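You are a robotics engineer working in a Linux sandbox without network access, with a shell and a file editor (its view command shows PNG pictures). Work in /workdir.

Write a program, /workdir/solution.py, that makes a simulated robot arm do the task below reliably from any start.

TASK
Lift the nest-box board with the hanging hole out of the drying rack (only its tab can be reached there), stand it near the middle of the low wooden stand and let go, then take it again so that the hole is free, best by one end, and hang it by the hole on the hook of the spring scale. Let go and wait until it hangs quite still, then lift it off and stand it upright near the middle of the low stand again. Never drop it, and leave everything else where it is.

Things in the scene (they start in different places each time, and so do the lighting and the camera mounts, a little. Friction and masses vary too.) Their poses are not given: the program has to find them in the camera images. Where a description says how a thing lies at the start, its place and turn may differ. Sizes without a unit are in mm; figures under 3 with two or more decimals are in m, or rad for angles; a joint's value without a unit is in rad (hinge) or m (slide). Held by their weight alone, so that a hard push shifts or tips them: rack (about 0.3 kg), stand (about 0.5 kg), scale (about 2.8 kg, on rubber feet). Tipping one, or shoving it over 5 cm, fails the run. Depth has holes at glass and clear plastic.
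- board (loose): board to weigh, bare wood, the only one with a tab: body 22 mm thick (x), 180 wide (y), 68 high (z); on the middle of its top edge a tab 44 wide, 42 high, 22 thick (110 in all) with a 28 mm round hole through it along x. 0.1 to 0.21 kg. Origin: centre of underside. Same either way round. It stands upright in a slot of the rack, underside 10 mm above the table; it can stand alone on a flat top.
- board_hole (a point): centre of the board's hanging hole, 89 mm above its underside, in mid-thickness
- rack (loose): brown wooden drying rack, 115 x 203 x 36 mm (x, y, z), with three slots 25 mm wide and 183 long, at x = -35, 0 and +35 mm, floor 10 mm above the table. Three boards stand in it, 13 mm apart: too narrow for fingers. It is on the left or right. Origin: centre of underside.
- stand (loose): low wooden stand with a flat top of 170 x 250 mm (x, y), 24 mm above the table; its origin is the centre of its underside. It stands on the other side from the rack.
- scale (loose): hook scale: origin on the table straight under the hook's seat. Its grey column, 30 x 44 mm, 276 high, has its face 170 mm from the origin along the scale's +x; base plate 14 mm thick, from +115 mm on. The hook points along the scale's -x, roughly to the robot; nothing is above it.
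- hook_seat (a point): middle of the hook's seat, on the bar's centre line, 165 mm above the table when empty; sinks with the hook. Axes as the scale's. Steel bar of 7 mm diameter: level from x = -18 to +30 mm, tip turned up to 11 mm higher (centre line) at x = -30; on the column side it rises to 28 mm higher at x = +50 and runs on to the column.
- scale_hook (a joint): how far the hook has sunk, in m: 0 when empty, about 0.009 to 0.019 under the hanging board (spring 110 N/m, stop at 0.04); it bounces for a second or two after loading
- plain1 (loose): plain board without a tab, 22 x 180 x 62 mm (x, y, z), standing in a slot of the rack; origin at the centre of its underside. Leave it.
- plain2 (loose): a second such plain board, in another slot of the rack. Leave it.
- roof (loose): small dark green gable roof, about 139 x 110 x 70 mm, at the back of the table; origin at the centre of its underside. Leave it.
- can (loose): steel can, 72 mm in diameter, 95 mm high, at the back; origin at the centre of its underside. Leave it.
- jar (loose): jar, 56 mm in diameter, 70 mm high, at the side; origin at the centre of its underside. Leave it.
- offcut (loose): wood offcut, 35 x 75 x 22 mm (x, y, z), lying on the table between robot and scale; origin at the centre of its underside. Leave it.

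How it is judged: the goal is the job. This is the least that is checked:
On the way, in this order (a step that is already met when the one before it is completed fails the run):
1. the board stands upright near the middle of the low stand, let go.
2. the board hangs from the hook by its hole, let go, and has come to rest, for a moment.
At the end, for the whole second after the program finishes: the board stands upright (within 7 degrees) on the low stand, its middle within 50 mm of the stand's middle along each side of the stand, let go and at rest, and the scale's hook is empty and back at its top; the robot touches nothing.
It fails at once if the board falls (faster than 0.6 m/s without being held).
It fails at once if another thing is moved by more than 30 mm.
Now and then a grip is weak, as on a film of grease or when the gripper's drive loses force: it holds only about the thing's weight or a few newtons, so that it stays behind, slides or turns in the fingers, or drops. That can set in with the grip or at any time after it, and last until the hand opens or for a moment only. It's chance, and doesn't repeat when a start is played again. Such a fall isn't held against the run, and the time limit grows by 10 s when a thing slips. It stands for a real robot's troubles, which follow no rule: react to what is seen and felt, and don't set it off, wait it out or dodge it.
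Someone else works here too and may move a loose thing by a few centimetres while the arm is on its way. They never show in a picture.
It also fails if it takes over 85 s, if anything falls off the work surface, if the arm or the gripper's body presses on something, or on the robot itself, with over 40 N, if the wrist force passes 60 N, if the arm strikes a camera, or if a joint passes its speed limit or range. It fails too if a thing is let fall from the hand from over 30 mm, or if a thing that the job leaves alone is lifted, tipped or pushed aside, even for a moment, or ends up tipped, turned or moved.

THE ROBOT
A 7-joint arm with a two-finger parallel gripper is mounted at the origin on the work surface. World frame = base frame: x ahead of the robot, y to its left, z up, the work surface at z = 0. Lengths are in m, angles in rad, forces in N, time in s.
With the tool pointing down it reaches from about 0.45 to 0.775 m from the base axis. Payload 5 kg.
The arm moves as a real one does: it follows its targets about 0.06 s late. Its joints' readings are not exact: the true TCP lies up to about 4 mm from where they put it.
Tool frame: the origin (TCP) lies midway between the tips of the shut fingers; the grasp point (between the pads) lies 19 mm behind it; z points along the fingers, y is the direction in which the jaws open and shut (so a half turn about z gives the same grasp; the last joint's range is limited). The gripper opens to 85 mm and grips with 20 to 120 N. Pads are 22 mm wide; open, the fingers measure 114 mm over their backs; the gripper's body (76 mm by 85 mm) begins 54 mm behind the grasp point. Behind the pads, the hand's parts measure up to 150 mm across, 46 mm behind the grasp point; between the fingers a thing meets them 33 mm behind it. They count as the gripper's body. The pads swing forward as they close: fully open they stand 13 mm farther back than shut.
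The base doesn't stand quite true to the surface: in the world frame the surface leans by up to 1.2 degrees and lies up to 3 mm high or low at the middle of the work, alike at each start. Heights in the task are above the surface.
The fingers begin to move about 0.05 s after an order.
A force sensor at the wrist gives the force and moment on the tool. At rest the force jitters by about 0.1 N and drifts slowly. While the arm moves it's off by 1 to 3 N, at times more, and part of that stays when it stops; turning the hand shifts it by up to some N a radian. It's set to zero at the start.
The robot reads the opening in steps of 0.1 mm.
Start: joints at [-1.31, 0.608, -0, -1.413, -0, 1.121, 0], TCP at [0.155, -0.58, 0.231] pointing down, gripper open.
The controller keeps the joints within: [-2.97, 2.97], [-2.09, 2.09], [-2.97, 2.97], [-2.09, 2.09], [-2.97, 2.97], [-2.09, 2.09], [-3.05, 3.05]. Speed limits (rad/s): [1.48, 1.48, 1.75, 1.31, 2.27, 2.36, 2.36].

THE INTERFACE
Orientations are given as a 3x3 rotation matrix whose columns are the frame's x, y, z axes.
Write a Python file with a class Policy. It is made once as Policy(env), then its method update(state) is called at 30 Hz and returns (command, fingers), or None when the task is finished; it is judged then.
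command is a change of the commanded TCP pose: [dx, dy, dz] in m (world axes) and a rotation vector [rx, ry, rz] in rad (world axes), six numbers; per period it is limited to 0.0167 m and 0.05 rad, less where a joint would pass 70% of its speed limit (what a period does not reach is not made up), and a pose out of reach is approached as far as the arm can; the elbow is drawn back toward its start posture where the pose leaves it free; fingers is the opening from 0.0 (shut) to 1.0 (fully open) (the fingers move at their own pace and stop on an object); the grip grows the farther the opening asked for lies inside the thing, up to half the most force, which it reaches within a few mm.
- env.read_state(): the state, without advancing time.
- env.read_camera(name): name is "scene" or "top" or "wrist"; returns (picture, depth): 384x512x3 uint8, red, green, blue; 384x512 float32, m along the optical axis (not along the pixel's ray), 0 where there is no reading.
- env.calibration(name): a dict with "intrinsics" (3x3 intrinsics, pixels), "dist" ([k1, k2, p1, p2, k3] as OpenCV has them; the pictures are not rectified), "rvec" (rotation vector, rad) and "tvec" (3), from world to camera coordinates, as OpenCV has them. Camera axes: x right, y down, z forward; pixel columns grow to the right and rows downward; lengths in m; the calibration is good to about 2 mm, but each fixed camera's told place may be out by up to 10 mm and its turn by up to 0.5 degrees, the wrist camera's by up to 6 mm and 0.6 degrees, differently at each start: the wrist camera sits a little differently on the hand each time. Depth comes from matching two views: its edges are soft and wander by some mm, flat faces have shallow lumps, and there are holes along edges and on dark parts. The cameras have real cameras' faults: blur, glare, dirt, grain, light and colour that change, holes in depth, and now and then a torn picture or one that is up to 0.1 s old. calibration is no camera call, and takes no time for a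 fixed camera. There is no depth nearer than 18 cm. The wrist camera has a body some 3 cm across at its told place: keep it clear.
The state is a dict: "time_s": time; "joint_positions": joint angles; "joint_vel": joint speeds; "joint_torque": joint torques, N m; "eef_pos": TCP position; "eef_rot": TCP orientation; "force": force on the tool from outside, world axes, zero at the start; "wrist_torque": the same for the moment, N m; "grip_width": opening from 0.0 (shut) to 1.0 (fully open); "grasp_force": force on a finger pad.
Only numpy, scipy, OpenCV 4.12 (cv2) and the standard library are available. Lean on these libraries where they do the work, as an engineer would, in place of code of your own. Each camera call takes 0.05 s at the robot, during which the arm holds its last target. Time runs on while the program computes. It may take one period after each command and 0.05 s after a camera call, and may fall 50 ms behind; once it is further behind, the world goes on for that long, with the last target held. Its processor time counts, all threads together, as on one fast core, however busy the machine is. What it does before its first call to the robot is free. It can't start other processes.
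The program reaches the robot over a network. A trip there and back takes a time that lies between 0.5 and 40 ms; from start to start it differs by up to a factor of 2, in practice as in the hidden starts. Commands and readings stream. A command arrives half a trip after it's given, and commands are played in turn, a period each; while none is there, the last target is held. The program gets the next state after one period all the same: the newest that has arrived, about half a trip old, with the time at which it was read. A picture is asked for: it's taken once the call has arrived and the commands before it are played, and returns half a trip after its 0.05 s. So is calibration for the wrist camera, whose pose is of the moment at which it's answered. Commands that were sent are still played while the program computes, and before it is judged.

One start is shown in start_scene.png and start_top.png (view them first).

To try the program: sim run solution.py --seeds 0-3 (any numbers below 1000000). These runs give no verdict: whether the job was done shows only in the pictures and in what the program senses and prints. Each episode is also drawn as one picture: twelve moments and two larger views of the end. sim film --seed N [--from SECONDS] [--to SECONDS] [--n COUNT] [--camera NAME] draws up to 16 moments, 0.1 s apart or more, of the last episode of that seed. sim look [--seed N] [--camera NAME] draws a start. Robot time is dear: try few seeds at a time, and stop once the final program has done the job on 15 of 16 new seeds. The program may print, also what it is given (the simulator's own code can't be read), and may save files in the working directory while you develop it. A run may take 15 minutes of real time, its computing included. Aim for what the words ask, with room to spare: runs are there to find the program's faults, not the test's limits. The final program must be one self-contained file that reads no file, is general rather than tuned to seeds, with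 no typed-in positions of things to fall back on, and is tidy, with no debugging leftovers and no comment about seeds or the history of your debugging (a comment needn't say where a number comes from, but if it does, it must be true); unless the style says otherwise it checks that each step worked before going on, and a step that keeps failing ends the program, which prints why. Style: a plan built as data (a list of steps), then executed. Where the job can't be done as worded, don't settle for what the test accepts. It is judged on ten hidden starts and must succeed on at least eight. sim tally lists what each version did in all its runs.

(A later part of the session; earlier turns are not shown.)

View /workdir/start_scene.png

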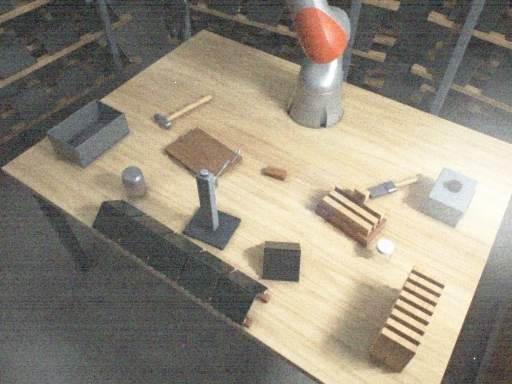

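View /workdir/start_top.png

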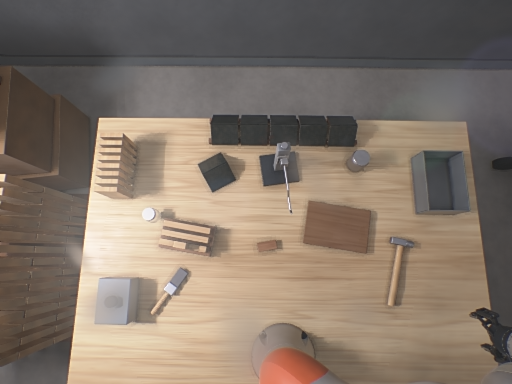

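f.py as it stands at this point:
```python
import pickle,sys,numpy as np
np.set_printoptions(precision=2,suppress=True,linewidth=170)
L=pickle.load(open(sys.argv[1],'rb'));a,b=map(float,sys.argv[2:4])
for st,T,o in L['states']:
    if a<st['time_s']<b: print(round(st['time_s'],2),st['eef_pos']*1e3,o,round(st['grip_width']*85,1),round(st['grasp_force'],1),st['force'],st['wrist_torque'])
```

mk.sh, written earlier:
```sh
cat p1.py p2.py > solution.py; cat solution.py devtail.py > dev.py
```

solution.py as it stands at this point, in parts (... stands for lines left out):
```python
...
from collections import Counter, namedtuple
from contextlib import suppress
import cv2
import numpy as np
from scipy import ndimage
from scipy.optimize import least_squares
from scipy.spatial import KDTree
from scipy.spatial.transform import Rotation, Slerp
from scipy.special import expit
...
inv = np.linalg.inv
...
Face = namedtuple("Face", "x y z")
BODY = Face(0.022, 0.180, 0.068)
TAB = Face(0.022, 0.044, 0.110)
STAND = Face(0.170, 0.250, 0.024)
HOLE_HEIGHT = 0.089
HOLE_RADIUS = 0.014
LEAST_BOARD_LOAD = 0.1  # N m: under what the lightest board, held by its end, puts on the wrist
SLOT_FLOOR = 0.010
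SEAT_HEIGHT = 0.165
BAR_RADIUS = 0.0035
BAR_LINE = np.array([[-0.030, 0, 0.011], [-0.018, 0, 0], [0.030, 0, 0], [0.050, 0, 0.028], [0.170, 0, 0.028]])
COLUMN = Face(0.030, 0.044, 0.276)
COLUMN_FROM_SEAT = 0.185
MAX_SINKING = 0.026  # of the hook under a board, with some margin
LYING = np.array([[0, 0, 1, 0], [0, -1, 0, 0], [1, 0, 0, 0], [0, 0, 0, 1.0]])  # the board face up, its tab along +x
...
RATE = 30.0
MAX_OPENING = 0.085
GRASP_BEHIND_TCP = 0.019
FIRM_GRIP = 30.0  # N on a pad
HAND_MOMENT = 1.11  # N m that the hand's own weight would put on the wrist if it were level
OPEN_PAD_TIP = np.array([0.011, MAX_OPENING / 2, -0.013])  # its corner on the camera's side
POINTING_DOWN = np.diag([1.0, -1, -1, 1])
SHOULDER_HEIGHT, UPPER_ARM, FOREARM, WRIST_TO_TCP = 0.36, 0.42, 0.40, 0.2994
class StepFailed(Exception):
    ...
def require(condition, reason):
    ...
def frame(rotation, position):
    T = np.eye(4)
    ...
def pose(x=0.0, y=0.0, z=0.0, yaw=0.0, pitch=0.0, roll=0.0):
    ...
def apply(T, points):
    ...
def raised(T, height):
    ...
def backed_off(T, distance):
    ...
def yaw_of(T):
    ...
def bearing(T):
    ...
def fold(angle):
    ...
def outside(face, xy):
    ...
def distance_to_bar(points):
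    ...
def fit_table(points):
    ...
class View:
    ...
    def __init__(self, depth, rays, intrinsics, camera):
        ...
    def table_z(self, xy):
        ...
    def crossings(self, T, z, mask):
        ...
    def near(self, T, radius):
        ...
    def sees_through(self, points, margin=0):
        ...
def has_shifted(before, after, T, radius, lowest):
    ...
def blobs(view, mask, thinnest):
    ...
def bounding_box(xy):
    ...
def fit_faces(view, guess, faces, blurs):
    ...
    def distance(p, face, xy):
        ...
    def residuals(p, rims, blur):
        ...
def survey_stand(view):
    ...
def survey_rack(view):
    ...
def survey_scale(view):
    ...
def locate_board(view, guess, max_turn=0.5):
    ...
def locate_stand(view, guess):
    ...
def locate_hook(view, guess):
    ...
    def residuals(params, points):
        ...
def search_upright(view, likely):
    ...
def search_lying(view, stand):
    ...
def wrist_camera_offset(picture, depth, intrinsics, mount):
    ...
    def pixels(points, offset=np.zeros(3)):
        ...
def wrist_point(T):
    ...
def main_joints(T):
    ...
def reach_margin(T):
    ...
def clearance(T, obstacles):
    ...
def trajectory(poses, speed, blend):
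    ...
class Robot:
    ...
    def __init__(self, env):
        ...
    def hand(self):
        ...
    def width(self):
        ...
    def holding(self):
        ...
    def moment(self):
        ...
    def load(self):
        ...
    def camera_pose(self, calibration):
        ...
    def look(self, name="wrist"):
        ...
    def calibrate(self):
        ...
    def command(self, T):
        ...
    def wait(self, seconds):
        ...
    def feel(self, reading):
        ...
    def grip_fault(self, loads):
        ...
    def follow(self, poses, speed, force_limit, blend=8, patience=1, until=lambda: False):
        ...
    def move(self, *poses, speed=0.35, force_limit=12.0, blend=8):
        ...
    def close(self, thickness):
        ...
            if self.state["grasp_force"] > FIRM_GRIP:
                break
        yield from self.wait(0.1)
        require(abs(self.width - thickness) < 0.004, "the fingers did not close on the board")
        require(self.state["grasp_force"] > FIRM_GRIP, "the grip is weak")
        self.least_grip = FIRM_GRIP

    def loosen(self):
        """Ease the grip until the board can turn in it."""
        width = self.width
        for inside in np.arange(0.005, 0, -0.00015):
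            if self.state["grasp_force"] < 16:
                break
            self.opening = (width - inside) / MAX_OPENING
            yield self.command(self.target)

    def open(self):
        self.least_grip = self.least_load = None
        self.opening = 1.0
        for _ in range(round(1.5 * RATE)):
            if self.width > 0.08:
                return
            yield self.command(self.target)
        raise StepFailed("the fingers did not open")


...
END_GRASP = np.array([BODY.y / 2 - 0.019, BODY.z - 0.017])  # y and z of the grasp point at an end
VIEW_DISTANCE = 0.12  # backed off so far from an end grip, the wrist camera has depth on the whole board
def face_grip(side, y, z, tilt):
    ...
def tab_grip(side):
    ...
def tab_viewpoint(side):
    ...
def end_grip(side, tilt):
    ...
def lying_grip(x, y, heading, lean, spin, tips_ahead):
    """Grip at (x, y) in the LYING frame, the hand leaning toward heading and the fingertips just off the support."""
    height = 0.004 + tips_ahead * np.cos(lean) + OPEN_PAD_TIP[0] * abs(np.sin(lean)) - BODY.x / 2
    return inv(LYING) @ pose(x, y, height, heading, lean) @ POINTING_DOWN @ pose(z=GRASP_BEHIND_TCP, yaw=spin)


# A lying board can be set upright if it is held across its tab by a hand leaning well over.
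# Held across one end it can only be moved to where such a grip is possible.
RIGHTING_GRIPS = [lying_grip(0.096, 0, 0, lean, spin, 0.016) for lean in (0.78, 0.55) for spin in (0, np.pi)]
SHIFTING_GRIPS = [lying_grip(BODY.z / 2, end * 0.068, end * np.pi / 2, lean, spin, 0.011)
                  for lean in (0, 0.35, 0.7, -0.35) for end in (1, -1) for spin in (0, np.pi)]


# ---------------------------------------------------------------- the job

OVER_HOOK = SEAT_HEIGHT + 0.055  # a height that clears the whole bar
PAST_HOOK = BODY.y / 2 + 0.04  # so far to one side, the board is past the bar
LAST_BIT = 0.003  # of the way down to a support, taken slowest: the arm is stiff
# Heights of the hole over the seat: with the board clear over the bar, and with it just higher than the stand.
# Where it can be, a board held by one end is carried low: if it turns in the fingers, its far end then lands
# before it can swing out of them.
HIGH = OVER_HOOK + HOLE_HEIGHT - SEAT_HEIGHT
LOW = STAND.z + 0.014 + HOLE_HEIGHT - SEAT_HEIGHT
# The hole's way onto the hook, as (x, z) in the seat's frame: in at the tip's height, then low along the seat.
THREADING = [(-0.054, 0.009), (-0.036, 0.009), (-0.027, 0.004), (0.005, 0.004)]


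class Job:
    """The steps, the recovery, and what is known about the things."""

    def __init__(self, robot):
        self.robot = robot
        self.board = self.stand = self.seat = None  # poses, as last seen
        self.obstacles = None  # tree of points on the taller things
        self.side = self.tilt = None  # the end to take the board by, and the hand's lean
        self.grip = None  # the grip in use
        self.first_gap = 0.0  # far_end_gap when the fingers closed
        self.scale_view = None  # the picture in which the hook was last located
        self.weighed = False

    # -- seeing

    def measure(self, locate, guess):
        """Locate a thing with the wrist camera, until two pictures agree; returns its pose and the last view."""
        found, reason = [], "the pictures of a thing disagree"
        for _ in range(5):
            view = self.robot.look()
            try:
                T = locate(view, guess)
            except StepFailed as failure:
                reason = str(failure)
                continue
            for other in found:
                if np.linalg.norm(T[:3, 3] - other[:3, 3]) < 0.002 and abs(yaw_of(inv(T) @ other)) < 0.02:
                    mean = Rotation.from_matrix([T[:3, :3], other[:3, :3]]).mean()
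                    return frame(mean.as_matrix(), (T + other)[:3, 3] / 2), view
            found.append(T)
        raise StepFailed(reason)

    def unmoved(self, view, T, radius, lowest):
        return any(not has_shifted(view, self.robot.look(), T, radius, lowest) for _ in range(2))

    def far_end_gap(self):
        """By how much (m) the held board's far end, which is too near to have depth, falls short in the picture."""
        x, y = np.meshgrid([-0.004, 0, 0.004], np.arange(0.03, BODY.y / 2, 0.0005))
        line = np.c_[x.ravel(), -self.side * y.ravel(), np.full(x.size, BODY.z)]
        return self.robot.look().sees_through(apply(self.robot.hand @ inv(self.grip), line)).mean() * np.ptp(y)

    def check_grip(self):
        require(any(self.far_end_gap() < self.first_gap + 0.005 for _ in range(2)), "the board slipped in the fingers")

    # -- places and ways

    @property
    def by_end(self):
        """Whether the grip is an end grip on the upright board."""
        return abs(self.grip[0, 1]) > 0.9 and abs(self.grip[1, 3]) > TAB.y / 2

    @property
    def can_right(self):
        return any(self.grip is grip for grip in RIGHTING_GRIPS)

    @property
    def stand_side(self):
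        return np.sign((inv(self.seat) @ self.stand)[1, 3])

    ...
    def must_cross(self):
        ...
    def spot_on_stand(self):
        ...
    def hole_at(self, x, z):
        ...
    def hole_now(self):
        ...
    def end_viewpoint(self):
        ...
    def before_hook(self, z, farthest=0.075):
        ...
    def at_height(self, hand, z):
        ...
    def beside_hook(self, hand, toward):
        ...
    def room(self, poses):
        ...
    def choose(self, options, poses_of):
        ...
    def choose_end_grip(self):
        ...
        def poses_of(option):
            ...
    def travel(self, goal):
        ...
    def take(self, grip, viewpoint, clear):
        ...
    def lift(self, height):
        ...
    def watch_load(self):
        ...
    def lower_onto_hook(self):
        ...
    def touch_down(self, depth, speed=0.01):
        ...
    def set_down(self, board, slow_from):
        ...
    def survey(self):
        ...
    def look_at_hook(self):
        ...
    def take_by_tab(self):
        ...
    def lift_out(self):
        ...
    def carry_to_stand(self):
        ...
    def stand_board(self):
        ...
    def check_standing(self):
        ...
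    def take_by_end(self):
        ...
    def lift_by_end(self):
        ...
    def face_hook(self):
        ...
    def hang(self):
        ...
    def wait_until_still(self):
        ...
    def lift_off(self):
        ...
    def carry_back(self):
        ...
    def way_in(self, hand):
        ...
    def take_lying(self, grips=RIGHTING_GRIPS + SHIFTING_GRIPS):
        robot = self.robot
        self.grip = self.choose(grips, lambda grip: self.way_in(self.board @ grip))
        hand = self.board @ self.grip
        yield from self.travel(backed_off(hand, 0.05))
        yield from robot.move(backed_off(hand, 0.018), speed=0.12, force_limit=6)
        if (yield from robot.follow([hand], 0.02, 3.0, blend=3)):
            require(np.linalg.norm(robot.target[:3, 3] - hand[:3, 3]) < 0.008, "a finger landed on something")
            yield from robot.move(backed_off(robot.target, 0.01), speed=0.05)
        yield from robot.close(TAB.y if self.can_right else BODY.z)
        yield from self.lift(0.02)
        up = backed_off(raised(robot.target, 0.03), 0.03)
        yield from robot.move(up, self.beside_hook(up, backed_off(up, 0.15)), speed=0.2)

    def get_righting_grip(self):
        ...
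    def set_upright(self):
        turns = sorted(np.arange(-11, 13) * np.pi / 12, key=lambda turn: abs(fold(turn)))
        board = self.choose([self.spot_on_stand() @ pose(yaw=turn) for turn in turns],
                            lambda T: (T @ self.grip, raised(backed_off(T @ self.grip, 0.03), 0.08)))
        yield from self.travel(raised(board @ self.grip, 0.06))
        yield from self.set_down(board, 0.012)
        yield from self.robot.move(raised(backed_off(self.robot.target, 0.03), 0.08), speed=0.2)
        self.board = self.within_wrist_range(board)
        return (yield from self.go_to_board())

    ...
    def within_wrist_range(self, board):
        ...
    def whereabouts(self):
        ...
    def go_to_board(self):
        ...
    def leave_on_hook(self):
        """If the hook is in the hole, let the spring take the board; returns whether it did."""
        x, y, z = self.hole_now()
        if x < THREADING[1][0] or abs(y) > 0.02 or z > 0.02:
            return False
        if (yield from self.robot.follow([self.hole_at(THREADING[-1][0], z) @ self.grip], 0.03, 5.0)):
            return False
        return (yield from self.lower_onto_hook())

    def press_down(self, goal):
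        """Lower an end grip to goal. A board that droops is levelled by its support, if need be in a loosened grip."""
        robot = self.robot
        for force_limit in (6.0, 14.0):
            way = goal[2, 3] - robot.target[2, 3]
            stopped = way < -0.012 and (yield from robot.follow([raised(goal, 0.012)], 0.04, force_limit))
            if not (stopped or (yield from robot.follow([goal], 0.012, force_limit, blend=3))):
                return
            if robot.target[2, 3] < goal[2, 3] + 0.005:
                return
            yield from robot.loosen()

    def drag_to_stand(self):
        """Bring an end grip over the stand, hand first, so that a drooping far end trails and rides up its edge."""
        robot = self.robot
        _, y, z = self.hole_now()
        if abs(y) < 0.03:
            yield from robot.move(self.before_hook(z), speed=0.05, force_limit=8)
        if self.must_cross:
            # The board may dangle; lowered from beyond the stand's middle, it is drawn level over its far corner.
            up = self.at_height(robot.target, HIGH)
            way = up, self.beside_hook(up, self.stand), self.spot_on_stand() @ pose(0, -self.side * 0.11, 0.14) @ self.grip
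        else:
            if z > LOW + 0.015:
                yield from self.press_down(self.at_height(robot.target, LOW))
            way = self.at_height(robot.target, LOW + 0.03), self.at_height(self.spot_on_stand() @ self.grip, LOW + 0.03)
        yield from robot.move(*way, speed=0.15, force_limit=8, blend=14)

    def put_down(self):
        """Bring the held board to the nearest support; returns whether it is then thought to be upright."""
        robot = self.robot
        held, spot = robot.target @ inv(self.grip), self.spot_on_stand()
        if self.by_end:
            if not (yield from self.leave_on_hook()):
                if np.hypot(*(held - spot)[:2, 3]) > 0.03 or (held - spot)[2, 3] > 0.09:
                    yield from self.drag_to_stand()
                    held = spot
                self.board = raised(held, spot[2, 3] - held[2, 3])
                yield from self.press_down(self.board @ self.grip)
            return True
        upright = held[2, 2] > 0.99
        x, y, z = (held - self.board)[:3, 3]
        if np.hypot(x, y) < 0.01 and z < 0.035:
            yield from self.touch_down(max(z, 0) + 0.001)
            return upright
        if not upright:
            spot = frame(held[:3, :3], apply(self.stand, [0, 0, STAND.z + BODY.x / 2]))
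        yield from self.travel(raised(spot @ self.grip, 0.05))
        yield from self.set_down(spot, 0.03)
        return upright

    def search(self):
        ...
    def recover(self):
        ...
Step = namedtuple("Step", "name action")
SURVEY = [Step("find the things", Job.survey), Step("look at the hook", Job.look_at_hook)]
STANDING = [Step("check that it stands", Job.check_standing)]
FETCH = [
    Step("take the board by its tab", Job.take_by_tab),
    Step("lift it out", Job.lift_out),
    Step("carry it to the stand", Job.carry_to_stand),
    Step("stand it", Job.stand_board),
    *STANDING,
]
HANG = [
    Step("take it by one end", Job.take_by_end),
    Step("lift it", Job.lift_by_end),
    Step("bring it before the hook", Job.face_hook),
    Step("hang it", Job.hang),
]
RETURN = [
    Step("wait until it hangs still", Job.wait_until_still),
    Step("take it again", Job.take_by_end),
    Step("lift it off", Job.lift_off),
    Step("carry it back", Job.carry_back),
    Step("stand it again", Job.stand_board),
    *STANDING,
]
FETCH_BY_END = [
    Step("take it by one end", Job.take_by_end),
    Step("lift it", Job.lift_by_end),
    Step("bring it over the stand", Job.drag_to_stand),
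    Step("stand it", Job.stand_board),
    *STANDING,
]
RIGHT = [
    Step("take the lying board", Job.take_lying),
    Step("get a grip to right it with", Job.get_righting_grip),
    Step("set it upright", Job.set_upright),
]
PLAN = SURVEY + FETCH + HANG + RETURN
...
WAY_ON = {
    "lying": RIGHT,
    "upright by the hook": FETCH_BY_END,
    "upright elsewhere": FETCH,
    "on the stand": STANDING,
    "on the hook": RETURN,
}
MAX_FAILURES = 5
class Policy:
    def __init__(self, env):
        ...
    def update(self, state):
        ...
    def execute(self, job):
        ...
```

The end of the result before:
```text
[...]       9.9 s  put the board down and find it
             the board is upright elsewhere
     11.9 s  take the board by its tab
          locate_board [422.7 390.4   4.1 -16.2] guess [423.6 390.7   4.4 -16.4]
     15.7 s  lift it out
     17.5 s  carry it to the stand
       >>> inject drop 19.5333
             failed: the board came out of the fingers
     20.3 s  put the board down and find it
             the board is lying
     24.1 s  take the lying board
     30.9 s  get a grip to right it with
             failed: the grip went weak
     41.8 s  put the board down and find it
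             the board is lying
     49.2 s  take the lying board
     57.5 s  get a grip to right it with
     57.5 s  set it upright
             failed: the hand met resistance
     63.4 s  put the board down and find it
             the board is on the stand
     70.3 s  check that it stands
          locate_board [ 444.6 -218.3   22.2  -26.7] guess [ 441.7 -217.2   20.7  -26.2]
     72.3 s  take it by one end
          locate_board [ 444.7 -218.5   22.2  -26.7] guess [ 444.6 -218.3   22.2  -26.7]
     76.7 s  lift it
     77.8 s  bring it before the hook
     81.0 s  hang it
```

```bash
cd /workdir; sim film --seed 15 --from 55 --to 66 --n 16; sim film --seed 15 --from 28 --to 47 --n 16
```

View /workdir/pics/part_2_15.png

View /workdir/pics/part_3_15.png

```text
picture: /workdir/pics/part_2_15.png
picture: /workdir/pics/part_3_15.png
```

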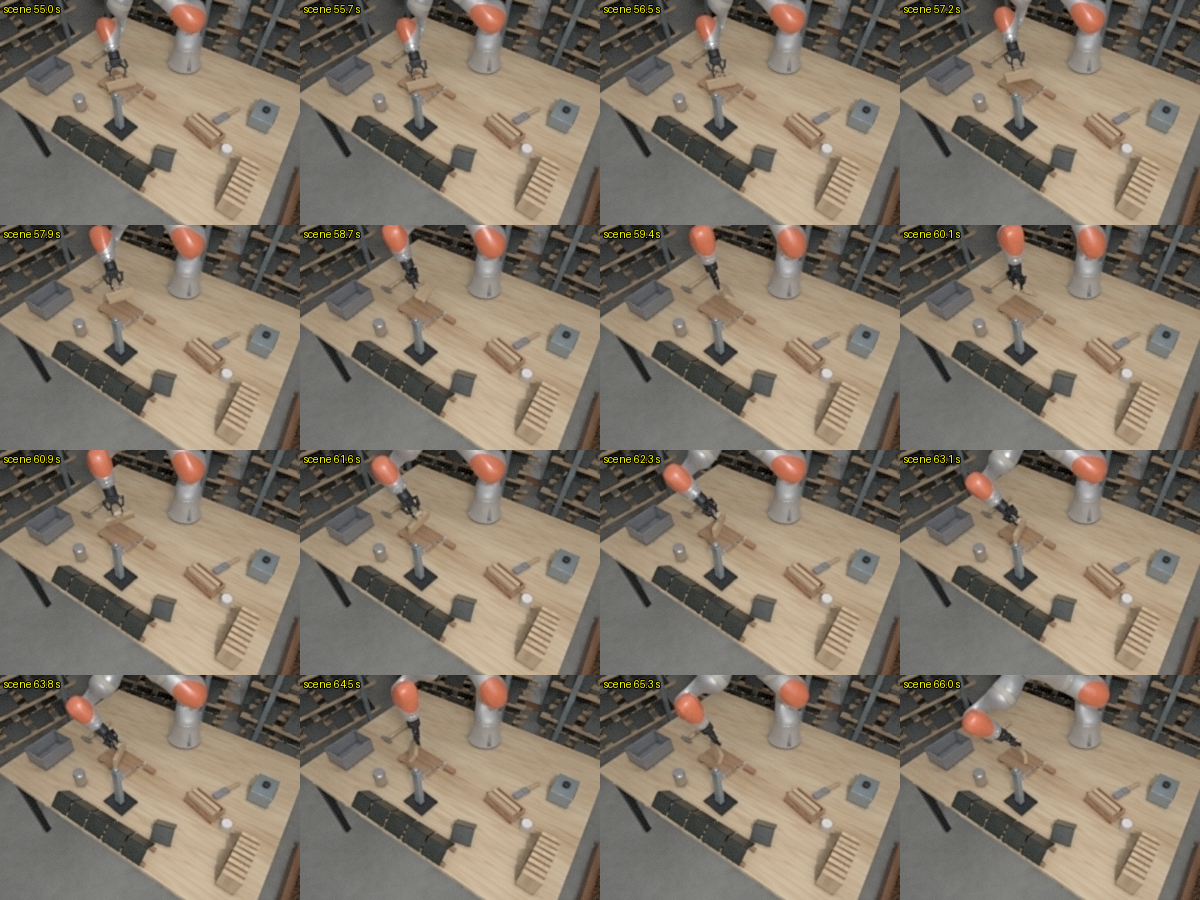

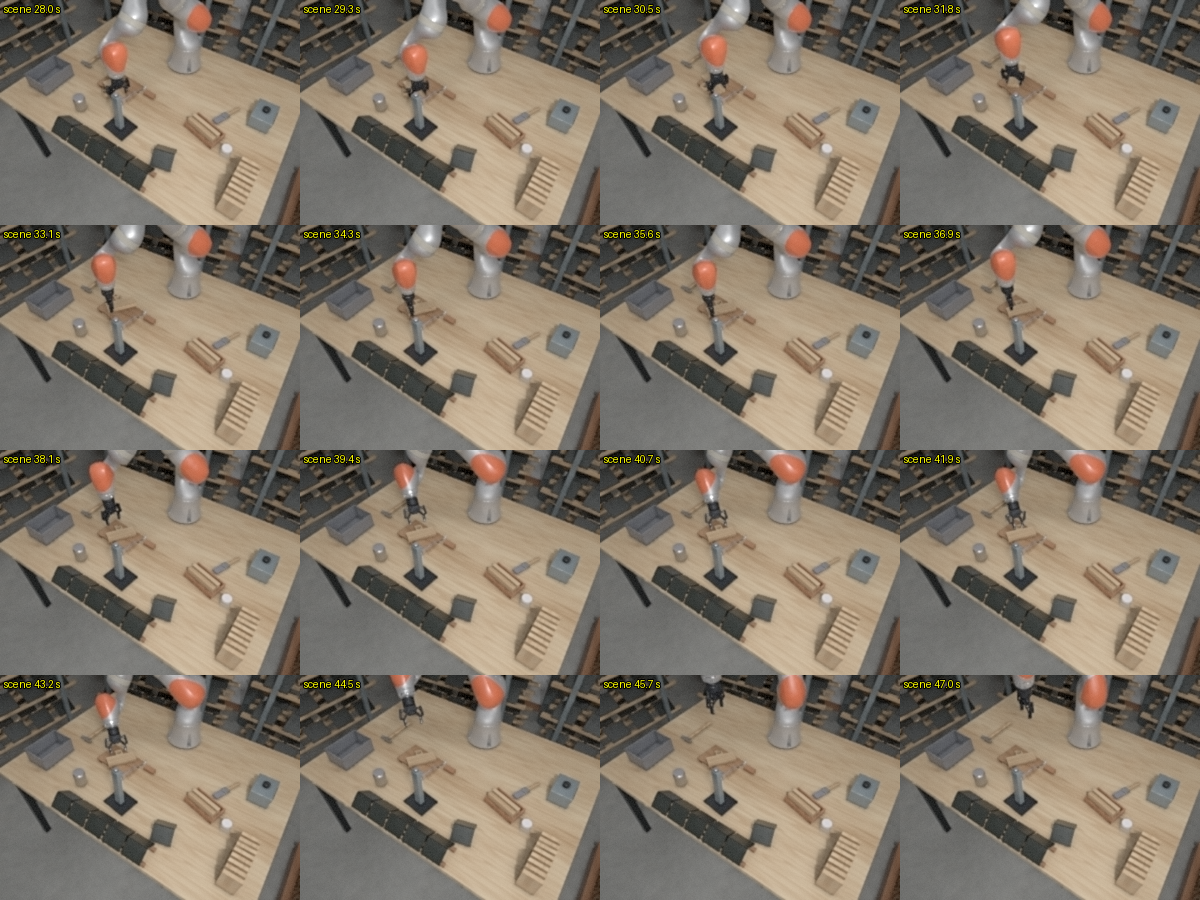

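```bash
cd /workdir; python3 f.py data/r2260169_18.pkl 25.4 31.2 | awk 'NR%4==0'; python3 f.py data/r2271244_23.pkl 44.4 55 | awk 'NR%6==0'
```

```text
25.52 [ 588.47 -178.03   70.65] 0.0 21.2 60.4 [ 0.32  0.16 -1.99] [ 0.74 -0.29  0.  ]
25.88 [ 588.47 -178.03   70.64] 0.0 21.2 60.4 [-0.11 -0.11 -2.21] [ 0.73 -0.3   0.01]
26.01 [ 588.47 -178.03   70.64] 0.0 21.2 60.4 [ 0.17 -0.1  -1.88] [ 0.73 -0.3   0.01]
26.14 [ 588.5  -178.03   70.01] 0.0 21.2 60.4 [ 0.02 -0.21 -1.9 ] [ 0.74 -0.31  0.  ]
26.27 [ 588.49 -178.03   68.75] 0.0 21.2 60.4 [-0.08 -0.22 -1.96] [ 0.74 -0.3  -0.  ]
26.41 [ 588.48 -178.01   68.14] 0.0 21.2 60.4 [ 0.45 -0.26 -1.84] [ 0.75 -0.29 -0.  ]
26.54 [ 588.53 -178.01   68.04] 0.0 21.2 60.4 [ 0.63 -0.26 -1.67] [ 0.74 -0.3   0.  ]
26.68 [ 588.54 -178.05   66.82] 0.0 21.2 60.8 [0.72 0.64 1.56] [ 0.13 -0.04 -0.02]
26.81 [ 588.53 -178.09   65.67] 0.0 21.2 61.6 [0.98 0.95 3.35] [-0.76  0.24  0.06]
26.94 [ 588.5  -178.2    66.58] 0.0 21.2 61.1 [-0.55 -1.04  1.51] [-0.24  0.08  0.01]
27.07 [ 588.5  -178.19   66.57] 0.19532304725168753 21.2 61.1 [-0.38 -0.83  1.3 ] [-0.25  0.07  0.03]
27.21 [ 588.5  -178.19   66.57] 0.20238187078109934 21.2 61.1 [-0.11 -0.6   1.44] [-0.24  0.06  0.04]
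27.34 [ 588.5  -178.18   66.57] 0.20944069431051107 21.2 61.1 [-0.27 -0.68  1.7 ] [-0.24  0.07  0.02]
27.48 [ 588.5  -178.18   66.57] 0.21649951783992286 21.2 61.1 [-0.13 -0.79  1.67] [-0.23  0.07  0.03]
27.61 [ 588.5  -178.18   66.57] 0.22355834136933458 21.2 61.1 [-0.28 -0.43  1.66] [-0.22  0.05  0.03]
27.74 [ 588.5  -178.18   66.57] 0.2306171648987464 21.2 61.1 [-0.08 -0.5   1.67] [-0.22  0.07  0.03]
27.88 [ 588.5  -178.18   66.57] 0.23767598842815812 21.2 61.1 [-0.28 -0.69  1.74] [-0.22  0.07  0.03]
28.01 [ 588.5  -178.17   66.56] 0.2447348119575699 21.2 61.1 [-0.37 -0.45  1.54] [-0.22  0.06  0.03]
28.14 [ 588.51 -178.18   66.57] 0.24826422372227577 21.2 61.1 [-0.04 -0.44  1.46] [-0.21  0.07  0.03]
28.27 [ 588.59 -178.12   65.98] 0.24826422372227577 21.3 52.1 [0.37 1.27 4.54] [-0.41  0.2  -0.03]
28.41 [ 588.62 -178.09   64.41] 0.24826422372227577 21.3 52.1 [0.22 1.34 4.01] [-0.38  0.16 -0.01]
28.54 [ 588.63 -178.08   62.81] 0.24826422372227577 21.3 52.1 [0.74 1.68 4.16] [-0.38  0.17 -0.02]
28.68 [ 588.66 -178.06   61.21] 0.24826422372227577 21.3 52.1 [0.53 1.57 3.86] [-0.38  0.16 -0.  ]
28.81 [ 588.68 -178.04   59.6 ] 0.24826422372227577 21.3 52.2 [0.66 1.26 3.98] [-0.37  0.16 -0.01]
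28.94 [ 588.7  -178.03   58.01] 0.24826422372227577 21.3 52.2 [0.58 1.53 3.7 ] [-0.37  0.16  0.  ]
29.07 [ 588.77 -178.09   57.3 ] 0.24826422372227577 21.3 52.9 [-1.24  2.12 10.15] [-0.52  0.62 -0.21]
29.21 [ 588.71 -178.08   57.69] 0.24826422372227577 21.3 51.3 [ 0.03 -0.42  0.52] [ 0.17 -0.1   0.04]
29.34 [ 588.7  -178.07   57.66] 1.0 23.8 0.0 [ 0.15 -0.02 -0.11] [ 0.49 -0.19  0.01]
29.48 [ 588.7  -178.03   57.63] 1.0 43.3 0.0 [ 0.2  -0.16  0.19] [ 0.5  -0.19  0.01]
29.61 [ 588.7  -178.03   57.62] 1.0 62.8 0.0 [ 0.06 -0.04  0.03] [ 0.49 -0.2   0.01]
29.74 [ 588.7  -178.03   57.62] 1.0 80.9 0.0 [ 0.21  0.   -0.25] [ 0.49 -0.19  0.01]
29.88 [ 588.9  -177.15   59.33] 1.0 85.0 0.0 [-0.44 -0.6  -1.46] [ 0.49 -0.19  0.02]
30.01 [ 591.24 -171.09   71.06] 1.0 85.0 0.0 [-0.78 -0.81 -0.51] [ 0.49 -0.19 -0.  ]
30.14 [ 595.86 -159.8    92.73] 1.0 85.0 0.0 [ 1.06  0.44 -0.73] [ 0.49 -0.19  0.  ]
30.27 [ 599.87 -150.12  111.31] 1.0 85.0 0.0 [0.89 0.37 1.58] [ 0.5  -0.19 -0.  ]
30.41 [ 601.35 -146.37  118.53] 1.0 85.0 0.0 [-0.13  0.58  0.25] [ 0.49 -0.2   0.02]
30.54 [ 601.23 -146.26  118.78] 1.0 85.0 0.0 [ 0.06  0.27 -0.12] [ 0.5  -0.18  0.  ]
30.68 [ 602.21 -143.03  124.89] 1.0 85.0 0.0 [-0.27 -0.91 -2.26] [ 0.49 -0.19  0.02]
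30.81 [ 606.66 -132.3   144.78] 1.0 85.0 0.0 [ 0.64 -0.28  0.58] [ 0.5  -0.19 -0.01]
30.94 [ 610.13 -124.16  159.85] 1.0 85.0 0.0 [0.59 1.41 2.03] [ 0.5  -0.19  0.  ]
31.07 [ 610.18 -123.52  161.09] 1.0 85.0 0.0 [-0.23  0.51  0.08] [ 0.49 -0.18 -0.  ]
44.7 [483.41 -47.44 117.5 ] 0.0 21.7 14.9 [-1.2   0.58 -1.04] [-0.75  0.08 -0.06]
44.9 [474.71 -46.51 108.89] 0.0 21.8 13.1 [-1.47  1.04 -0.37] [-0.75  0.1  -0.06]
45.1 [464.9  -51.79  91.43] 0.0 21.8 2.7 [-1.98  0.54 -1.03] [-0.62  0.13 -0.02]
45.3 [458.92 -69.87  78.07] 0.0 21.8 1.7 [-2.61 -1.12 -1.75] [-0.69  0.15 -0.04]
45.5 [458.28 -72.62  76.83] 0.0 21.8 3.3 [-1.95  0.46 -0.58] [-0.59  0.1  -0.05]
45.7 [458.98 -70.27  76.85] 0.0 21.8 3.8 [-2.31 -0.   -0.22] [-0.65  0.12 -0.05]
45.9 [461.43 -61.73  76.93] 0.0 21.8 3.9 [-2.26  0.55 -0.74] [-0.65  0.11 -0.05]
46.1 [464.2  -52.11  77.01] 0.0 21.2 59.0 [-2.5   0.13 -0.35] [-0.59  0.09 -0.05]
46.3 [465.98 -45.85  77.07] 0.0 21.2 59.0 [-2.53  1.2  -0.39] [-0.6   0.08 -0.06]
46.5 [466.13 -45.32  77.07] 0.0 21.2 59.0 [-2.58  0.87 -0.45] [-0.57  0.13 -0.03]
46.7 [465.99 -45.45  81.16] 0.0 21.2 59.0 [-2.57  0.93 -1.57] [-0.75  0.09 -0.05]
46.9 [464.05 -51.92  91.1 ] 0.0 21.2 59.0 [-2.43  1.68 -1.21] [-0.72  0.1  -0.07]
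47.1 [458.6  -70.77  99.47] 0.0 21.2 59.0 [-1.93  0.82  0.1 ] [-0.7   0.11 -0.05]
47.3 [450.46 -98.91 100.01] 0.0 21.2 59.0 [-2.2   0.4  -0.67] [-0.76  0.18 -0.05]
47.5 [ 442.15 -127.74   99.77] 0.0 21.2 59.0 [-1.53  0.26 -1.24] [-0.75  0.21 -0.06]
47.7 [ 433.85 -156.57   99.54] 0.0 21.2 59.0 [-2.85  1.26 -1.36] [-0.74  0.24 -0.05]
47.9 [ 425.55 -185.4    99.3 ] 0.0 21.2 59.0 [-2.34  1.15 -1.13] [-0.73  0.28 -0.05]
48.1 [ 417.25 -214.22   99.07] 0.0 21.2 59.0 [-2.53  1.39 -1.13] [-0.71  0.32 -0.05]
48.3 [ 408.95 -243.05   98.84] 0.0 21.2 59.0 [-2.39  1.97 -1.19] [-0.7   0.35 -0.05]
48.5 [ 400.65 -271.87   98.61] 0.0 21.2 59.0 [-1.34  1.44 -1.37] [-0.68  0.38 -0.04]
48.7 [ 392.41 -300.47   98.5 ] 0.0 21.2 59.3 [-2.19  1.5   0.95] [ 0.24 -0.05  0.02]
48.9 [ 385.85 -323.18   98.3 ] 0.0 21.2 59.3 [-2.12  0.6   2.14] [ 0.24 -0.06  0.02]
49.1 [ 382.86 -333.54   98.22] 0.0 21.2 59.3 [-1.62  1.45  2.91] [ 0.27 -0.07  0.03]
49.3 [ 382.65 -334.36   98.22] 0.0 21.2 59.3 [-1.95  1.73  2.64] [ 0.23 -0.07  0.01]
49.5 [ 382.73 -334.5    95.48] 0.0 21.2 59.7 [-3.32 -0.2   6.96] [ 0.62 -0.37 -0.02]
49.7 [ 382.74 -334.45   97.05] 0.19002892960462872 21.2 59.1 [-1.96  1.15 -1.01] [-0.64  0.44 -0.04]
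49.9 [ 382.71 -334.42   97.03] 0.2006171648987464 21.2 59.1 [-1.86  1.07 -1.2 ] [-0.64  0.45 -0.04]
50.1 [ 382.71 -334.41   97.03] 0.21120540019286402 21.2 59.1 [-2.15  1.02 -1.06] [-0.64  0.45 -0.04]
50.3 [ 382.71 -334.42   97.03] 0.22179363548698167 21.2 59.1 [-1.85  0.86 -1.04] [-0.64  0.45 -0.03]
50.5 [ 382.71 -334.42   97.03] 0.23238187078109931 21.2 59.1 [-1.88  0.98 -1.07] [-0.64  0.45 -0.04]
50.7 [ 382.71 -334.42   97.03] 0.24297010607521696 21.2 59.1 [-2.15  0.81 -0.91] [-0.65  0.45 -0.04]
50.9 [ 382.71 -334.42   97.02] 0.24826422372227577 21.3 51.3 [-2.04  1.17 -0.93] [-0.63  0.44 -0.04]
51.1 [ 382.82 -334.41   94.34] 0.24826422372227577 21.3 49.4 [-2.7  -0.17  5.23] [ 0.27 -0.17 -0.04]
51.3 [ 382.89 -334.39   86.82] 0.24826422372227577 21.3 49.3 [-2.21 -0.14  4.35] [ 0.25 -0.15 -0.03]
51.5 [ 382.97 -334.37   78.81] 0.24826422372227577 21.3 49.1 [-2.61  0.03  4.06] [ 0.21 -0.11 -0.04]
51.7 [ 383.02 -334.33   71.44] 0.24826422372227577 21.3 48.8 [-2.06 -0.05  3.4 ] [ 0.13 -0.05 -0.03]
51.9 [ 383.03 -334.33   68.98] 0.24826422372227577 21.3 48.7 [-2.95  0.18  3.84] [ 0.26 -0.13 -0.03]
52.1 [ 383.06 -334.34   68.74] 0.24826422372227577 21.3 48.9 [-3.07  0.05  5.14] [ 0.43 -0.22 -0.  ]
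52.3 [ 383.09 -334.33   66.47] 0.24826422372227577 21.3 48.8 [-2.54 -0.2   4.99] [ 0.41 -0.24 -0.03]
52.5 [ 383.12 -334.32   64.07] 0.24826422372227577 21.3 48.7 [-2.63  0.43  4.92] [ 0.46 -0.27 -0.03]
52.7 [ 383.16 -334.31   61.67] 0.24826422372227577 21.3 48.6 [-2.59  0.14  3.03] [ 0.12 -0.02 -0.03]
52.9 [ 383.18 -334.31   59.27] 0.24826422372227577 21.3 48.5 [-2.8   0.    3.69] [ 0.22 -0.09 -0.03]
53.1 [ 383.28 -334.19   59.34] 0.24826422372227577 21.3 47.6 [-1.8   1.14  1.92] [ 0.06  0.01 -0.02]
53.3 [ 383.24 -334.22   59.29] 1.0 27.2 0.0 [-1.83  0.79 -0.17] [-0.47  0.33 -0.02]
53.5 [ 383.22 -334.24   59.26] 1.0 56.7 0.0 [-2.06  0.94  0.05] [-0.46  0.32 -0.04]
53.7 [ 383.22 -334.23   59.26] 1.0 83.9 0.0 [-2.09  0.92 -0.25] [-0.45  0.32 -0.03]
53.9 [ 381.36 -336.64   64.65] 1.0 85.0 0.0 [-1.7   2.2  -0.43] [-0.46  0.33 -0.05]
54.1 [ 372.03 -350.2    92.53] 1.0 85.0 0.0 [-2.28  0.84  0.07] [-0.46  0.32 -0.05]
54.3 [ 363.94 -362.09  116.75] 1.0 85.0 0.0 [-2.89  0.57  1.24] [-0.46  0.32 -0.04]
54.5 [ 362.9  -363.33  119.66] 1.0 85.0 0.0 [-1.81  1.12 -0.03] [-0.45  0.31 -0.04]
54.7 [ 357.89 -370.2   133.53] 1.0 85.0 0.0 [-0.9   2.43 -2.15] [-0.45  0.31 -0.04]
54.9 [ 348.93 -383.63  158.85] 1.0 85.0 0.0 [-2.46 -0.46  2.65] [-0.46  0.33 -0.04]
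```

```bash
cd /workdir; python3 - <<'E'
def rep(s,a,b):
    assert s.count(a)==1,(s.count(a),a);return s.replace(a,b)
def between(s,a,b,new):
    i=s.index(a);j=s.index(b,i);return s[:i]+new+s[j:]
s=open('p2.py').read()
s=between(s,"    def loosen(self):","    def open(self)","")
s=between(s,"    def press_down(self","    def drag_to_stand",'''    def press_down(self, goal):
        """Lower an end grip to goal, firmly enough for the support to level a board that droops."""
        robot = self.robot
        if (robot.target - goal)[2, 3] > 0.02 and (yield from robot.follow([raised(goal, 0.02)], 0.04, 12.0)):
            return
        yield from robot.follow([goal], 0.012, 12.0, blend=3)

''')
s=rep(s,'''        _, y, z = self.hole_now()
        if abs(y) < 0.03:''','''        x, y, z = self.hole_now()
        if abs(y) < 0.03 and x > THREADING[0][0] - 0.01:''')
s=s.replace("LOW + 0.03)","LOW + 0.04)")
s=between(s,"    @property\n    def can_right","    @property\n    def stand_side","")
s=rep(s,"        self.first_gap = 0.0","        self.can_right = False  # whether the grip on a lying board is one of RIGHTING_GRIPS\n        self.first_gap = 0.0")
s=rep(s,"        hand = self.board @ self.grip\n","        self.can_right = any(self.grip is grip for grip in RIGHTING_GRIPS)\n        hand = self.board @ self.grip\n")
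s=rep(s,"            yield from robot.move(backed_off(robot.target, 0.01), speed=0.05)\n","            yield from robot.move(backed_off(robot.target, 0.008), speed=0.05)\n            self.grip = inv(self.board) @ robot.target\n")
s=rep(s,'''        yield from self.travel(raised(board @ self.grip, 0.06))
        yield from self.set_down(board, 0.012)''','''        yield from self.travel(raised(board @ self.grip, 0.06))
        yield from self.set_down(board, 0.02)''')
s=rep(s,'''        if not upright:
            spot = frame(held[:3, :3], apply(self.stand, [0, 0, STAND.z + BODY.x / 2]))
        yield from self.travel(raised(spot @ self.grip, 0.05))
''','''        if upright and np.hypot(*(held - spot)[:2, 3]) < 0.04:
            spot = raised(held, (spot - held)[2, 3])
        else:
            if not upright:
                spot = frame(held[:3, :3], apply(self.stand, [0, 0, STAND.z + BODY.x / 2]))
            yield from self.travel(raised(spot @ self.grip, 0.05))
''')
open('p2.py','w').write(s)
E
sh mk.sh; cat -n solution.py | sed -n '1,330p'
```

```bash
cd /workdir; cat -n solution.py | sed -n '330,720p'
```

```bash
cd /workdir; cat -n solution.py | sed -n '720,1200p'
```

```text
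     1	"""Weigh a nest-box board: rack -> stand -> hook of the spring scale -> stand.
     2	
     3	The job is the list PLAN at the end of this file. Each step is a generator that
     4	yields one command per period, checks its own result and raises StepFailed if it
     5	is wrong. After a failure the board is put down and looked for, and WAY_ON says
     6	which steps lead on from where it is.
     7	
     8	Poses are 4x4 matrices in the table frame: the world frame, levelled to the table.
     9	"""
    10	from collections import Counter, namedtuple
    11	from contextlib import suppress
    12	
    13	import cv2
    14	import numpy as np
    15	from scipy import ndimage
    16	from scipy.optimize import least_squares
    17	from scipy.spatial import KDTree
    18	from scipy.spatial.transform import Rotation, Slerp
    19	from scipy.special import expit
    20	
    21	cv2.setNumThreads(1)
    22	inv = np.linalg.inv
    23	
    24	# The things (m). A face is a level rectangle: its size along x and y, and its height.
    25	Face = namedtuple("Face", "x y z")
    26	BODY = Face(0.022, 0.180, 0.068)
    27	TAB = Face(0.022, 0.044, 0.110)
    28	STAND = Face(0.170, 0.250, 0.024)
    29	HOLE_HEIGHT = 0.089
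    30	HOLE_RADIUS = 0.014
    31	LEAST_BOARD_LOAD = 0.1  # N m: under what the lightest board, held by its end, puts on the wrist
    32	SLOT_FLOOR = 0.010
    33	SEAT_HEIGHT = 0.165
    34	BAR_RADIUS = 0.0035
    35	BAR_LINE = np.array([[-0.030, 0, 0.011], [-0.018, 0, 0], [0.030, 0, 0], [0.050, 0, 0.028], [0.170, 0, 0.028]])
    36	COLUMN = Face(0.030, 0.044, 0.276)
    37	COLUMN_FROM_SEAT = 0.185
    38	MAX_SINKING = 0.026  # of the hook under a board, with some margin
    39	LYING = np.array([[0, 0, 1, 0], [0, -1, 0, 0], [1, 0, 0, 0], [0, 0, 0, 1.0]])  # the board face up, its tab along +x
    40	
    41	# The robot.
    42	RATE = 30.0
    43	MAX_OPENING = 0.085
    44	GRASP_BEHIND_TCP = 0.019
    45	FIRM_GRIP = 30.0  # N on a pad
    46	HAND_MOMENT = 1.11  # N m that the hand's own weight would put on the wrist if it were level
    47	OPEN_PAD_TIP = np.array([0.011, MAX_OPENING / 2, -0.013])  # its corner on the camera's side
    48	POINTING_DOWN = np.diag([1.0, -1, -1, 1])
    49	SHOULDER_HEIGHT, UPPER_ARM, FOREARM, WRIST_TO_TCP = 0.36, 0.42, 0.40, 0.2994
    50	
    51	
    52	class StepFailed(Exception):
    53	    """A step did not work; the message says why."""
    54	
    55	
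    56	def require(condition, reason):
    57	    if not condition:
    58	        raise StepFailed(reason)
    59	
    60	
    61	# ---------------------------------------------------------------- geometry
    62	
    63	def frame(rotation, position):
    64	    T = np.eye(4)
    65	    T[:3, :3], T[:3, 3] = rotation, position
    66	    return T
    67	
    68	
    69	def pose(x=0.0, y=0.0, z=0.0, yaw=0.0, pitch=0.0, roll=0.0):
    70	    return frame(Rotation.from_euler("ZYX", [yaw, pitch, roll]).as_matrix(), (x, y, z))
    71	
    72	
    73	def apply(T, points):
    74	    return np.asarray(points) @ T[:3, :3].T + T[:3, 3]
    75	
    76	
    77	def raised(T, height):
    78	    return pose(z=height) @ T
    79	
    80	
    81	def backed_off(T, distance):
    82	    """A TCP pose drawn back along the fingers."""
    83	    return T @ pose(z=-distance)
    84	
    85	
    86	def yaw_of(T):
    87	    return np.arctan2(T[1, 0], T[0, 0])
    88	
    89	
    90	def bearing(T):
    91	    return np.arctan2(T[1, 3], T[0, 3])
    92	
    93	
    94	def fold(angle):
    95	    """The same direction give or take a half turn, within a quarter turn of zero."""
    96	    return (angle + np.pi / 2) % np.pi - np.pi / 2
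    97	
    98	
    99	def outside(face, xy):
   100	    """Signed distance of points from a face's outline, negative within it."""
   101	    return np.max(np.abs(xy) - [face.x / 2, face.y / 2], axis=-1)
   102	
   103	
   104	def distance_to_bar(points):
   105	    """Distance of points, given in the hook seat's frame, from the bar's centre line."""
   106	    start, along = BAR_LINE[:-1], np.diff(BAR_LINE, axis=0)
   107	    offset = points[:, None] - start
   108	    share = np.clip((offset * along).sum(-1) / (along * along).sum(-1), 0, 1)
   109	    return np.linalg.norm(offset - share[..., None] * along, axis=-1).min(1)
   110	
   111	
   112	# ---------------------------------------------------------------- vision
   113	
   114	def fit_table(points):
   115	    """Coefficients (a, b, c) of the table's plane z = a x + b y + c."""
   116	    x, y, z = points.T
   117	    points = points[(np.abs(z) < 0.04) & (x > 0.1) & (x < 0.85) & (np.abs(y) < 0.7)]
   118	    require(len(points) > 100, "the table is not in the picture")
   119	    A, z = np.c_[points[:, :2], np.ones(len(points))], points[:, 2]
   120	    plane = np.array([0, 0, np.percentile(z, 30)])
   121	    for tolerance in (0.012, 0.012, 0.006, 0.004, 0.003):
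   122	        near = np.abs(A @ plane - z) < tolerance
   123	        plane = np.linalg.lstsq(A[near], z[near], rcond=None)[0]
   124	    return plane
   125	
   126	
   127	class View:
   128	    """A depth picture as points, with their heights above the table seen in it."""
   129	
   130	    def __init__(self, depth, rays, intrinsics, camera):
   131	        self.depth, self.intrinsics, self.camera = depth, intrinsics, camera
   132	        self.valid = depth > 0
   133	        self.rays = rays @ camera[:3, :3].T.astype(np.float32)
   134	        self.points = self.rays * depth[..., None] + camera[:3, 3].astype(np.float32)
   135	        self.table = fit_table(self.points[::4, ::4][self.valid[::4, ::4]])
   136	        self.height = self.points[..., 2] - self.points[..., :2] @ self.table[:2] - self.table[2]
   137	
   138	    def table_z(self, xy):
   139	        return self.table @ [xy[0], xy[1], 1]
   140	
   141	    def crossings(self, T, z, mask):
   142	        """Where the rays of the masked pixels cross the level z of the frame T, as x and y in that frame."""
   143	        rays, origin = self.rays[mask] @ T[:3, :3], apply(inv(T), self.camera[:3, 3])
   144	        return origin[:2] + rays[:, :2] * ((z - origin[2]) / rays[:, 2:])
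   145	
   146	    def near(self, T, radius):
   147	        """Mask of the pixels that show something within radius of the vertical through T."""
   148	        return self.valid & (np.hypot(self.points[..., 0] - T[0, 3], self.points[..., 1] - T[1, 3]) < radius)
   149	
   150	    def sees_through(self, points, margin=0):
   151	        """For each point, whether something well behind it is seen in its place (and margin pixels round it)."""
   152	        local = apply(inv(self.camera), points)
   153	        u, v = np.rint((local @ self.intrinsics.T)[:, :2] / local[:, 2:]).T
   154	        nearest = cv2.erode(self.depth, np.ones((2 * margin + 1, 2 * margin + 1)))
   155	        return ndimage.map_coordinates(nearest, [v, u], order=0) > local[:, 2] + 0.008
   156	
   157	
   158	def has_shifted(before, after, T, radius, lowest):
   159	    """Whether one view looks through what the other shows near T, above the height lowest."""
   160	    for a, b in ((before, after), (after, before)):
   161	        points = a.points[a.near(T, radius) & (a.height > lowest)][::3]
   162	        if b.sees_through(points, 1).sum() > max(30, 0.03 * len(points)):
   163	            return True
   164	    return False
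   165	
   166	
   167	def blobs(view, mask, thinnest):
   168	    """Points of each connected part of a mask that is at least so many pixels thick, largest first."""
   169	    mask = mask & view.valid
   170	    solid = ndimage.binary_opening(ndimage.binary_closing(mask, np.ones((2, 2))), np.ones((thinnest, thinnest)))
   171	    count, labels, stats, _ = cv2.connectedComponentsWithStats(solid.astype(np.uint8))
   172	    for label in sorted(range(1, count), key=lambda label: -stats[label, cv2.CC_STAT_AREA]):
   173	        yield view.points[mask & (labels == label)]
   174	
   175	
   176	def bounding_box(xy):
   177	    """Centre, (short, long) sides and direction of the short side of the box round the points."""
   178	    centre, sides, angle = cv2.minAreaRect((xy * 1000).astype(np.float32))
   179	    yaw = fold(np.radians(angle) + (np.pi / 2 if sides[0] > sides[1] else 0))
   180	    return np.array(centre) / 1000, np.sort(sides) / 1000, yaw
   181	
   182	
   183	def fit_faces(view, guess, faces, blurs):
   184	    """Shift and turn a guessed pose until the faces cover the pixels seen at their heights."""
   185	    params = np.zeros(3)
   186	    around = view.near(guess, 0.3)
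   187	    z = apply(inv(guess), view.points[around])[:, 2]
   188	    samples = []
   189	    for face in faces:
   190	        unhidden = z < face.z + 0.005
   191	        samples.append((face, view.crossings(guess, face.z, around)[unhidden], z[unhidden] > face.z - 0.004))
   192	
   193	    def distance(p, face, xy):
   194	        c, s = np.cos(p[2]), np.sin(p[2])
   195	        return outside(face, (xy - p[:2]) @ np.array([[c, -s], [s, c]]))
   196	
   197	    def residuals(p, rims, blur):
   198	        return np.concatenate([expit(-distance(p, face, xy) / blur) - on_face for face, xy, on_face in rims])
   199	
   200	    for blur in blurs:
   201	        rims = []
   202	        for face, xy, on_face in samples:
   203	            rim = np.flatnonzero(np.abs(distance(params, face, xy)) < 6 * blur)
   204	            require(len(rim) > 50, "too little of the thing is in the picture")
   205	            rim = rim[::1 + len(rim) // 3000]
   206	            rims.append((face, xy[rim], on_face[rim]))
   207	        params = least_squares(residuals, params, args=(rims, blur), x_scale=[1, 1, 10], max_nfev=15).x
   208	    for face, xy, on_face in samples:
   209	        beyond = distance(params, face, xy)
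   210	        within, round_it = on_face[beyond < -0.003], on_face[(beyond > 0.004) & (beyond < 0.01)]
   211	        require(len(within) > 20 and within.mean() > 0.75 and round_it.sum() <= 0.35 * len(round_it),
   212	                "the thing's shape does not match the picture")
   213	    return guess @ pose(*params[:2], 0, params[2])
   214	
   215	
   216	def survey_stand(view):
   217	    for points in blobs(view, np.abs(view.height - STAND.z) < 0.008, 5):
   218	        centre, sides, yaw = bounding_box(points[:, :2])
   219	        if np.all(np.abs(sides - STAND[:2]) < 0.03):
   220	            return pose(*centre, 0, yaw)
   221	    raise StepFailed("the stand was not found")
   222	
   223	
   224	def survey_rack(view):
   225	    """Pose of the board in the rack: a tab on top of a block of three boards."""
   226	    for points in blobs(view, (view.height > 0.03) & (view.height < 0.14), 3):
   227	        height = points[:, 2] - view.table_z(points[0])
   228	        tops, tab = points[height > 0.06, :2], points[height > 0.1, :2]
   229	        if len(tab) < 20:
   230	            continue
   231	        _, sides, yaw = bounding_box(tops)
   232	        if np.all(np.abs(sides - (0.095, BODY.y)) < 0.025) and np.all(bounding_box(tab)[1] < (0.04, 0.07)):
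   233	            return pose(*tab.mean(0), SLOT_FLOOR, yaw)
   234	    raise StepFailed("the board was not found in the rack")
   235	
   236	
   237	def survey_scale(view):
   238	    """Pose of the hook's seat, from the column's top and the streak the bar leaves in the depth."""
   239	    for points in blobs(view, np.abs(view.height - COLUMN.z) < 0.022, 3):
   240	        centre, sides, _ = bounding_box(points[:, :2])
   241	        if np.any(np.abs(sides - COLUMN[:2]) > 0.025) or abs(centre[1]) > centre[0]:
   242	            continue
   243	        streak = (~view.valid | (view.height > 0.12)) & (view.rays[..., 2] < 0)
   244	        offset = centre - view.crossings(np.eye(4), view.table_z(centre) + SEAT_HEIGHT + 0.02, streak)
   245	        length, angle = np.hypot(*offset.T), np.arctan2(offset[:, 1], offset[:, 0])
   246	        on_bar = (length > 0.08) & (length < 0.21) & (np.abs(angle - np.arctan2(centre[1], centre[0])) < 0.7)
   247	        if on_bar.sum() > 20:
   248	            return pose(*centre, SEAT_HEIGHT, np.median(angle[on_bar])) @ pose(-COLUMN_FROM_SEAT)
   249	    raise StepFailed("the scale was not found")
   250	
   251	
   252	def locate_board(view, guess, max_turn=0.5):
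   253	    """Pose of the upright board, from a close view of its tab and top edge."""
   254	    z = view.points[..., 2]
   255	    depth = max(apply(inv(view.camera) @ guess, [0, 0, TAB.z])[2], 0.15)
   256	    thicker_than_bar = round(0.012 * view.intrinsics[0, 0] / depth)
   257	    tab = next(blobs(view, view.near(guess, 0.09) & (np.abs(z - guess[2, 3] - TAB.z) < 0.016), thicker_than_bar), None)
   258	    require(tab is not None, "the board's tab is not where it should be")
   259	    top = np.percentile(tab[:, 2], 65)
   260	    centre = np.r_[tab[tab[:, 2] > top - 0.004, :2].mean(0), top - TAB.z]
   261	    edge = view.points[view.near(pose(*centre), BODY.y / 2) & (np.abs(z - centre[2] - BODY.z) < 0.004)]
   262	    turned = [pose(*centre, yaw_of(guess) + turn) for turn in np.arange(-max_turn, max_turn, 0.025)]
   263	    best = max(turned, key=lambda T: np.sum(outside(BODY, apply(inv(T), edge)[:, :2]) < 0))
   264	    local = apply(inv(best), view.points[view.near(best, BODY.y / 2)])
   265	    edge = local[(outside(BODY, local[:, :2]) < -0.004) & (np.abs(local[:, 2] - BODY.z) < 0.015)]
   266	    require(len(edge) > 50, "the board's top edge is not in the picture")
   267	    along, up = cv2.fitLine(edge[:, 1:].astype(np.float32), cv2.DIST_HUBER, 0.001, 1e-4, 1e-4)[:2, 0]
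   268	    roll = fold(np.arctan2(up, along))
   269	    if abs(roll) > 0.015:  # more than the camera's own error: on the hook it may hang a little askew
   270	        best = best @ pose(z=TAB.z, roll=roll) @ pose(z=-TAB.z)
   271	    return fit_faces(view, best, (BODY, TAB), (0.0015, 0.001))
   272	
   273	
   274	def locate_stand(view, guess):
   275	    level = pose(guess[0, 3], guess[1, 3], view.table_z(guess[:2, 3]), yaw_of(guess))
   276	    top = view.points[view.near(guess, 0.1) & (np.abs(view.height - STAND.z) < 0.006)]
   277	    require(len(top) > 200, "the stand is not where it should be")
   278	    level[2, 3] = np.median(top[:, 2]) - STAND.z
   279	    return fit_faces(view, level, (STAND,), (0.012, 0.005, 0.002))
   280	
   281	
   282	def locate_hook(view, guess):
   283	    """Pose of the empty hook's seat, by fitting the bar's shape to a close view; its tip may be hidden."""
   284	    points = view.points[view.near(guess, 0.2) & (np.abs(view.height - SEAT_HEIGHT - 0.016) < 0.024)]
   285	    x, y, _ = apply(inv(guess), points).T
   286	    bar = points[(x > -0.1) & (x < 0.09) & (np.abs(y) < 0.08)]
   287	    require(len(bar) > 100, "the hook is not in the picture")
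   288	
   289	    def residuals(params, points):
   290	        return distance_to_bar(apply(inv(pose(*params)), points)) - BAR_RADIUS
   291	
   292	    vx, vy, *through = cv2.fitLine(bar[:, :2].astype(np.float32), cv2.DIST_HUBER, 0.002, 1e-4, 1e-4).ravel()
   293	    yaw = fold(np.arctan2(vy, vx))
   294	    line = pose(*through, view.table_z(through) + SEAT_HEIGHT, yaw)
   295	    starts = [np.r_[apply(line, [along, 0, 0]), yaw] for along in np.arange(-0.1, 0.06, 0.004)]
   296	    start = min(starts, key=lambda params: np.minimum(np.abs(residuals(params, bar[::3])), 0.01).sum())
   297	    x, y, _ = apply(inv(pose(*start)), points).T
   298	    bar = points[(np.abs(x - 0.04) < 0.085) & (np.abs(y) < 0.02)]
   299	    require(len(bar) > 100, "the hook is not in the picture")
   300	    fit = least_squares(residuals, start, args=(bar,), loss="cauchy", f_scale=0.002, x_scale=[1, 1, 1, 10], max_nfev=25)
   301	    require(np.mean(np.abs(fit.fun) < 0.003) > 0.7, "the hook's shape does not match the picture")
   302	    return pose(*fit.x)
   303	
   304	
   305	def search_upright(view, likely):
   306	    """Pose of the board if it is upright: at one of the likely poses, or wherever something has its tab's size."""
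   307	    guesses = list(likely)
   308	    for points in blobs(view, (view.height > TAB.z - 0.012) & (view.height < TAB.z + STAND.z + 0.012), 5):
   309	        low, high = np.percentile(points, [10, 90], axis=0)
   310	        if np.hypot(*(high - low)[:2]) < 1.5 * TAB.y:
   311	            guesses.append(pose(*(low + high)[:2] / 2, high[2] - TAB.z))
   312	    for guess in guesses:
   313	        with suppress(StepFailed):
   314	            return locate_board(view, guess, max_turn=np.pi / 2)
   315	    return None
   316	
   317	
   318	def search_lying(view, stand):
   319	    """Pose of the board if it lies on a face, even aslant; its x axis is the upper face's normal."""
   320	    on_stand = outside(STAND, apply(inv(stand), view.points)[..., :2]) < 0.006
   321	    low = (view.height > np.where(on_stand, STAND.z + 0.012, 0.018)) & (view.height < 0.075)
   322	    for points in blobs(view, low, 5):
   323	        if len(points) < 600:
   324	            break
   325	        face = points
   326	        for tolerance in (0.008, 0.004, 0.003):
   327	            centre = face.mean(0)
   328	            normal = np.linalg.eigh(np.cov(face.T))[1][:, 0]
   329	            face = points[np.abs((points - centre) @ normal) < tolerance]
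   330	        normal = [0, 0, 1] if abs(normal[2]) > np.cos(0.05) else normal * np.sign(normal[2])
```

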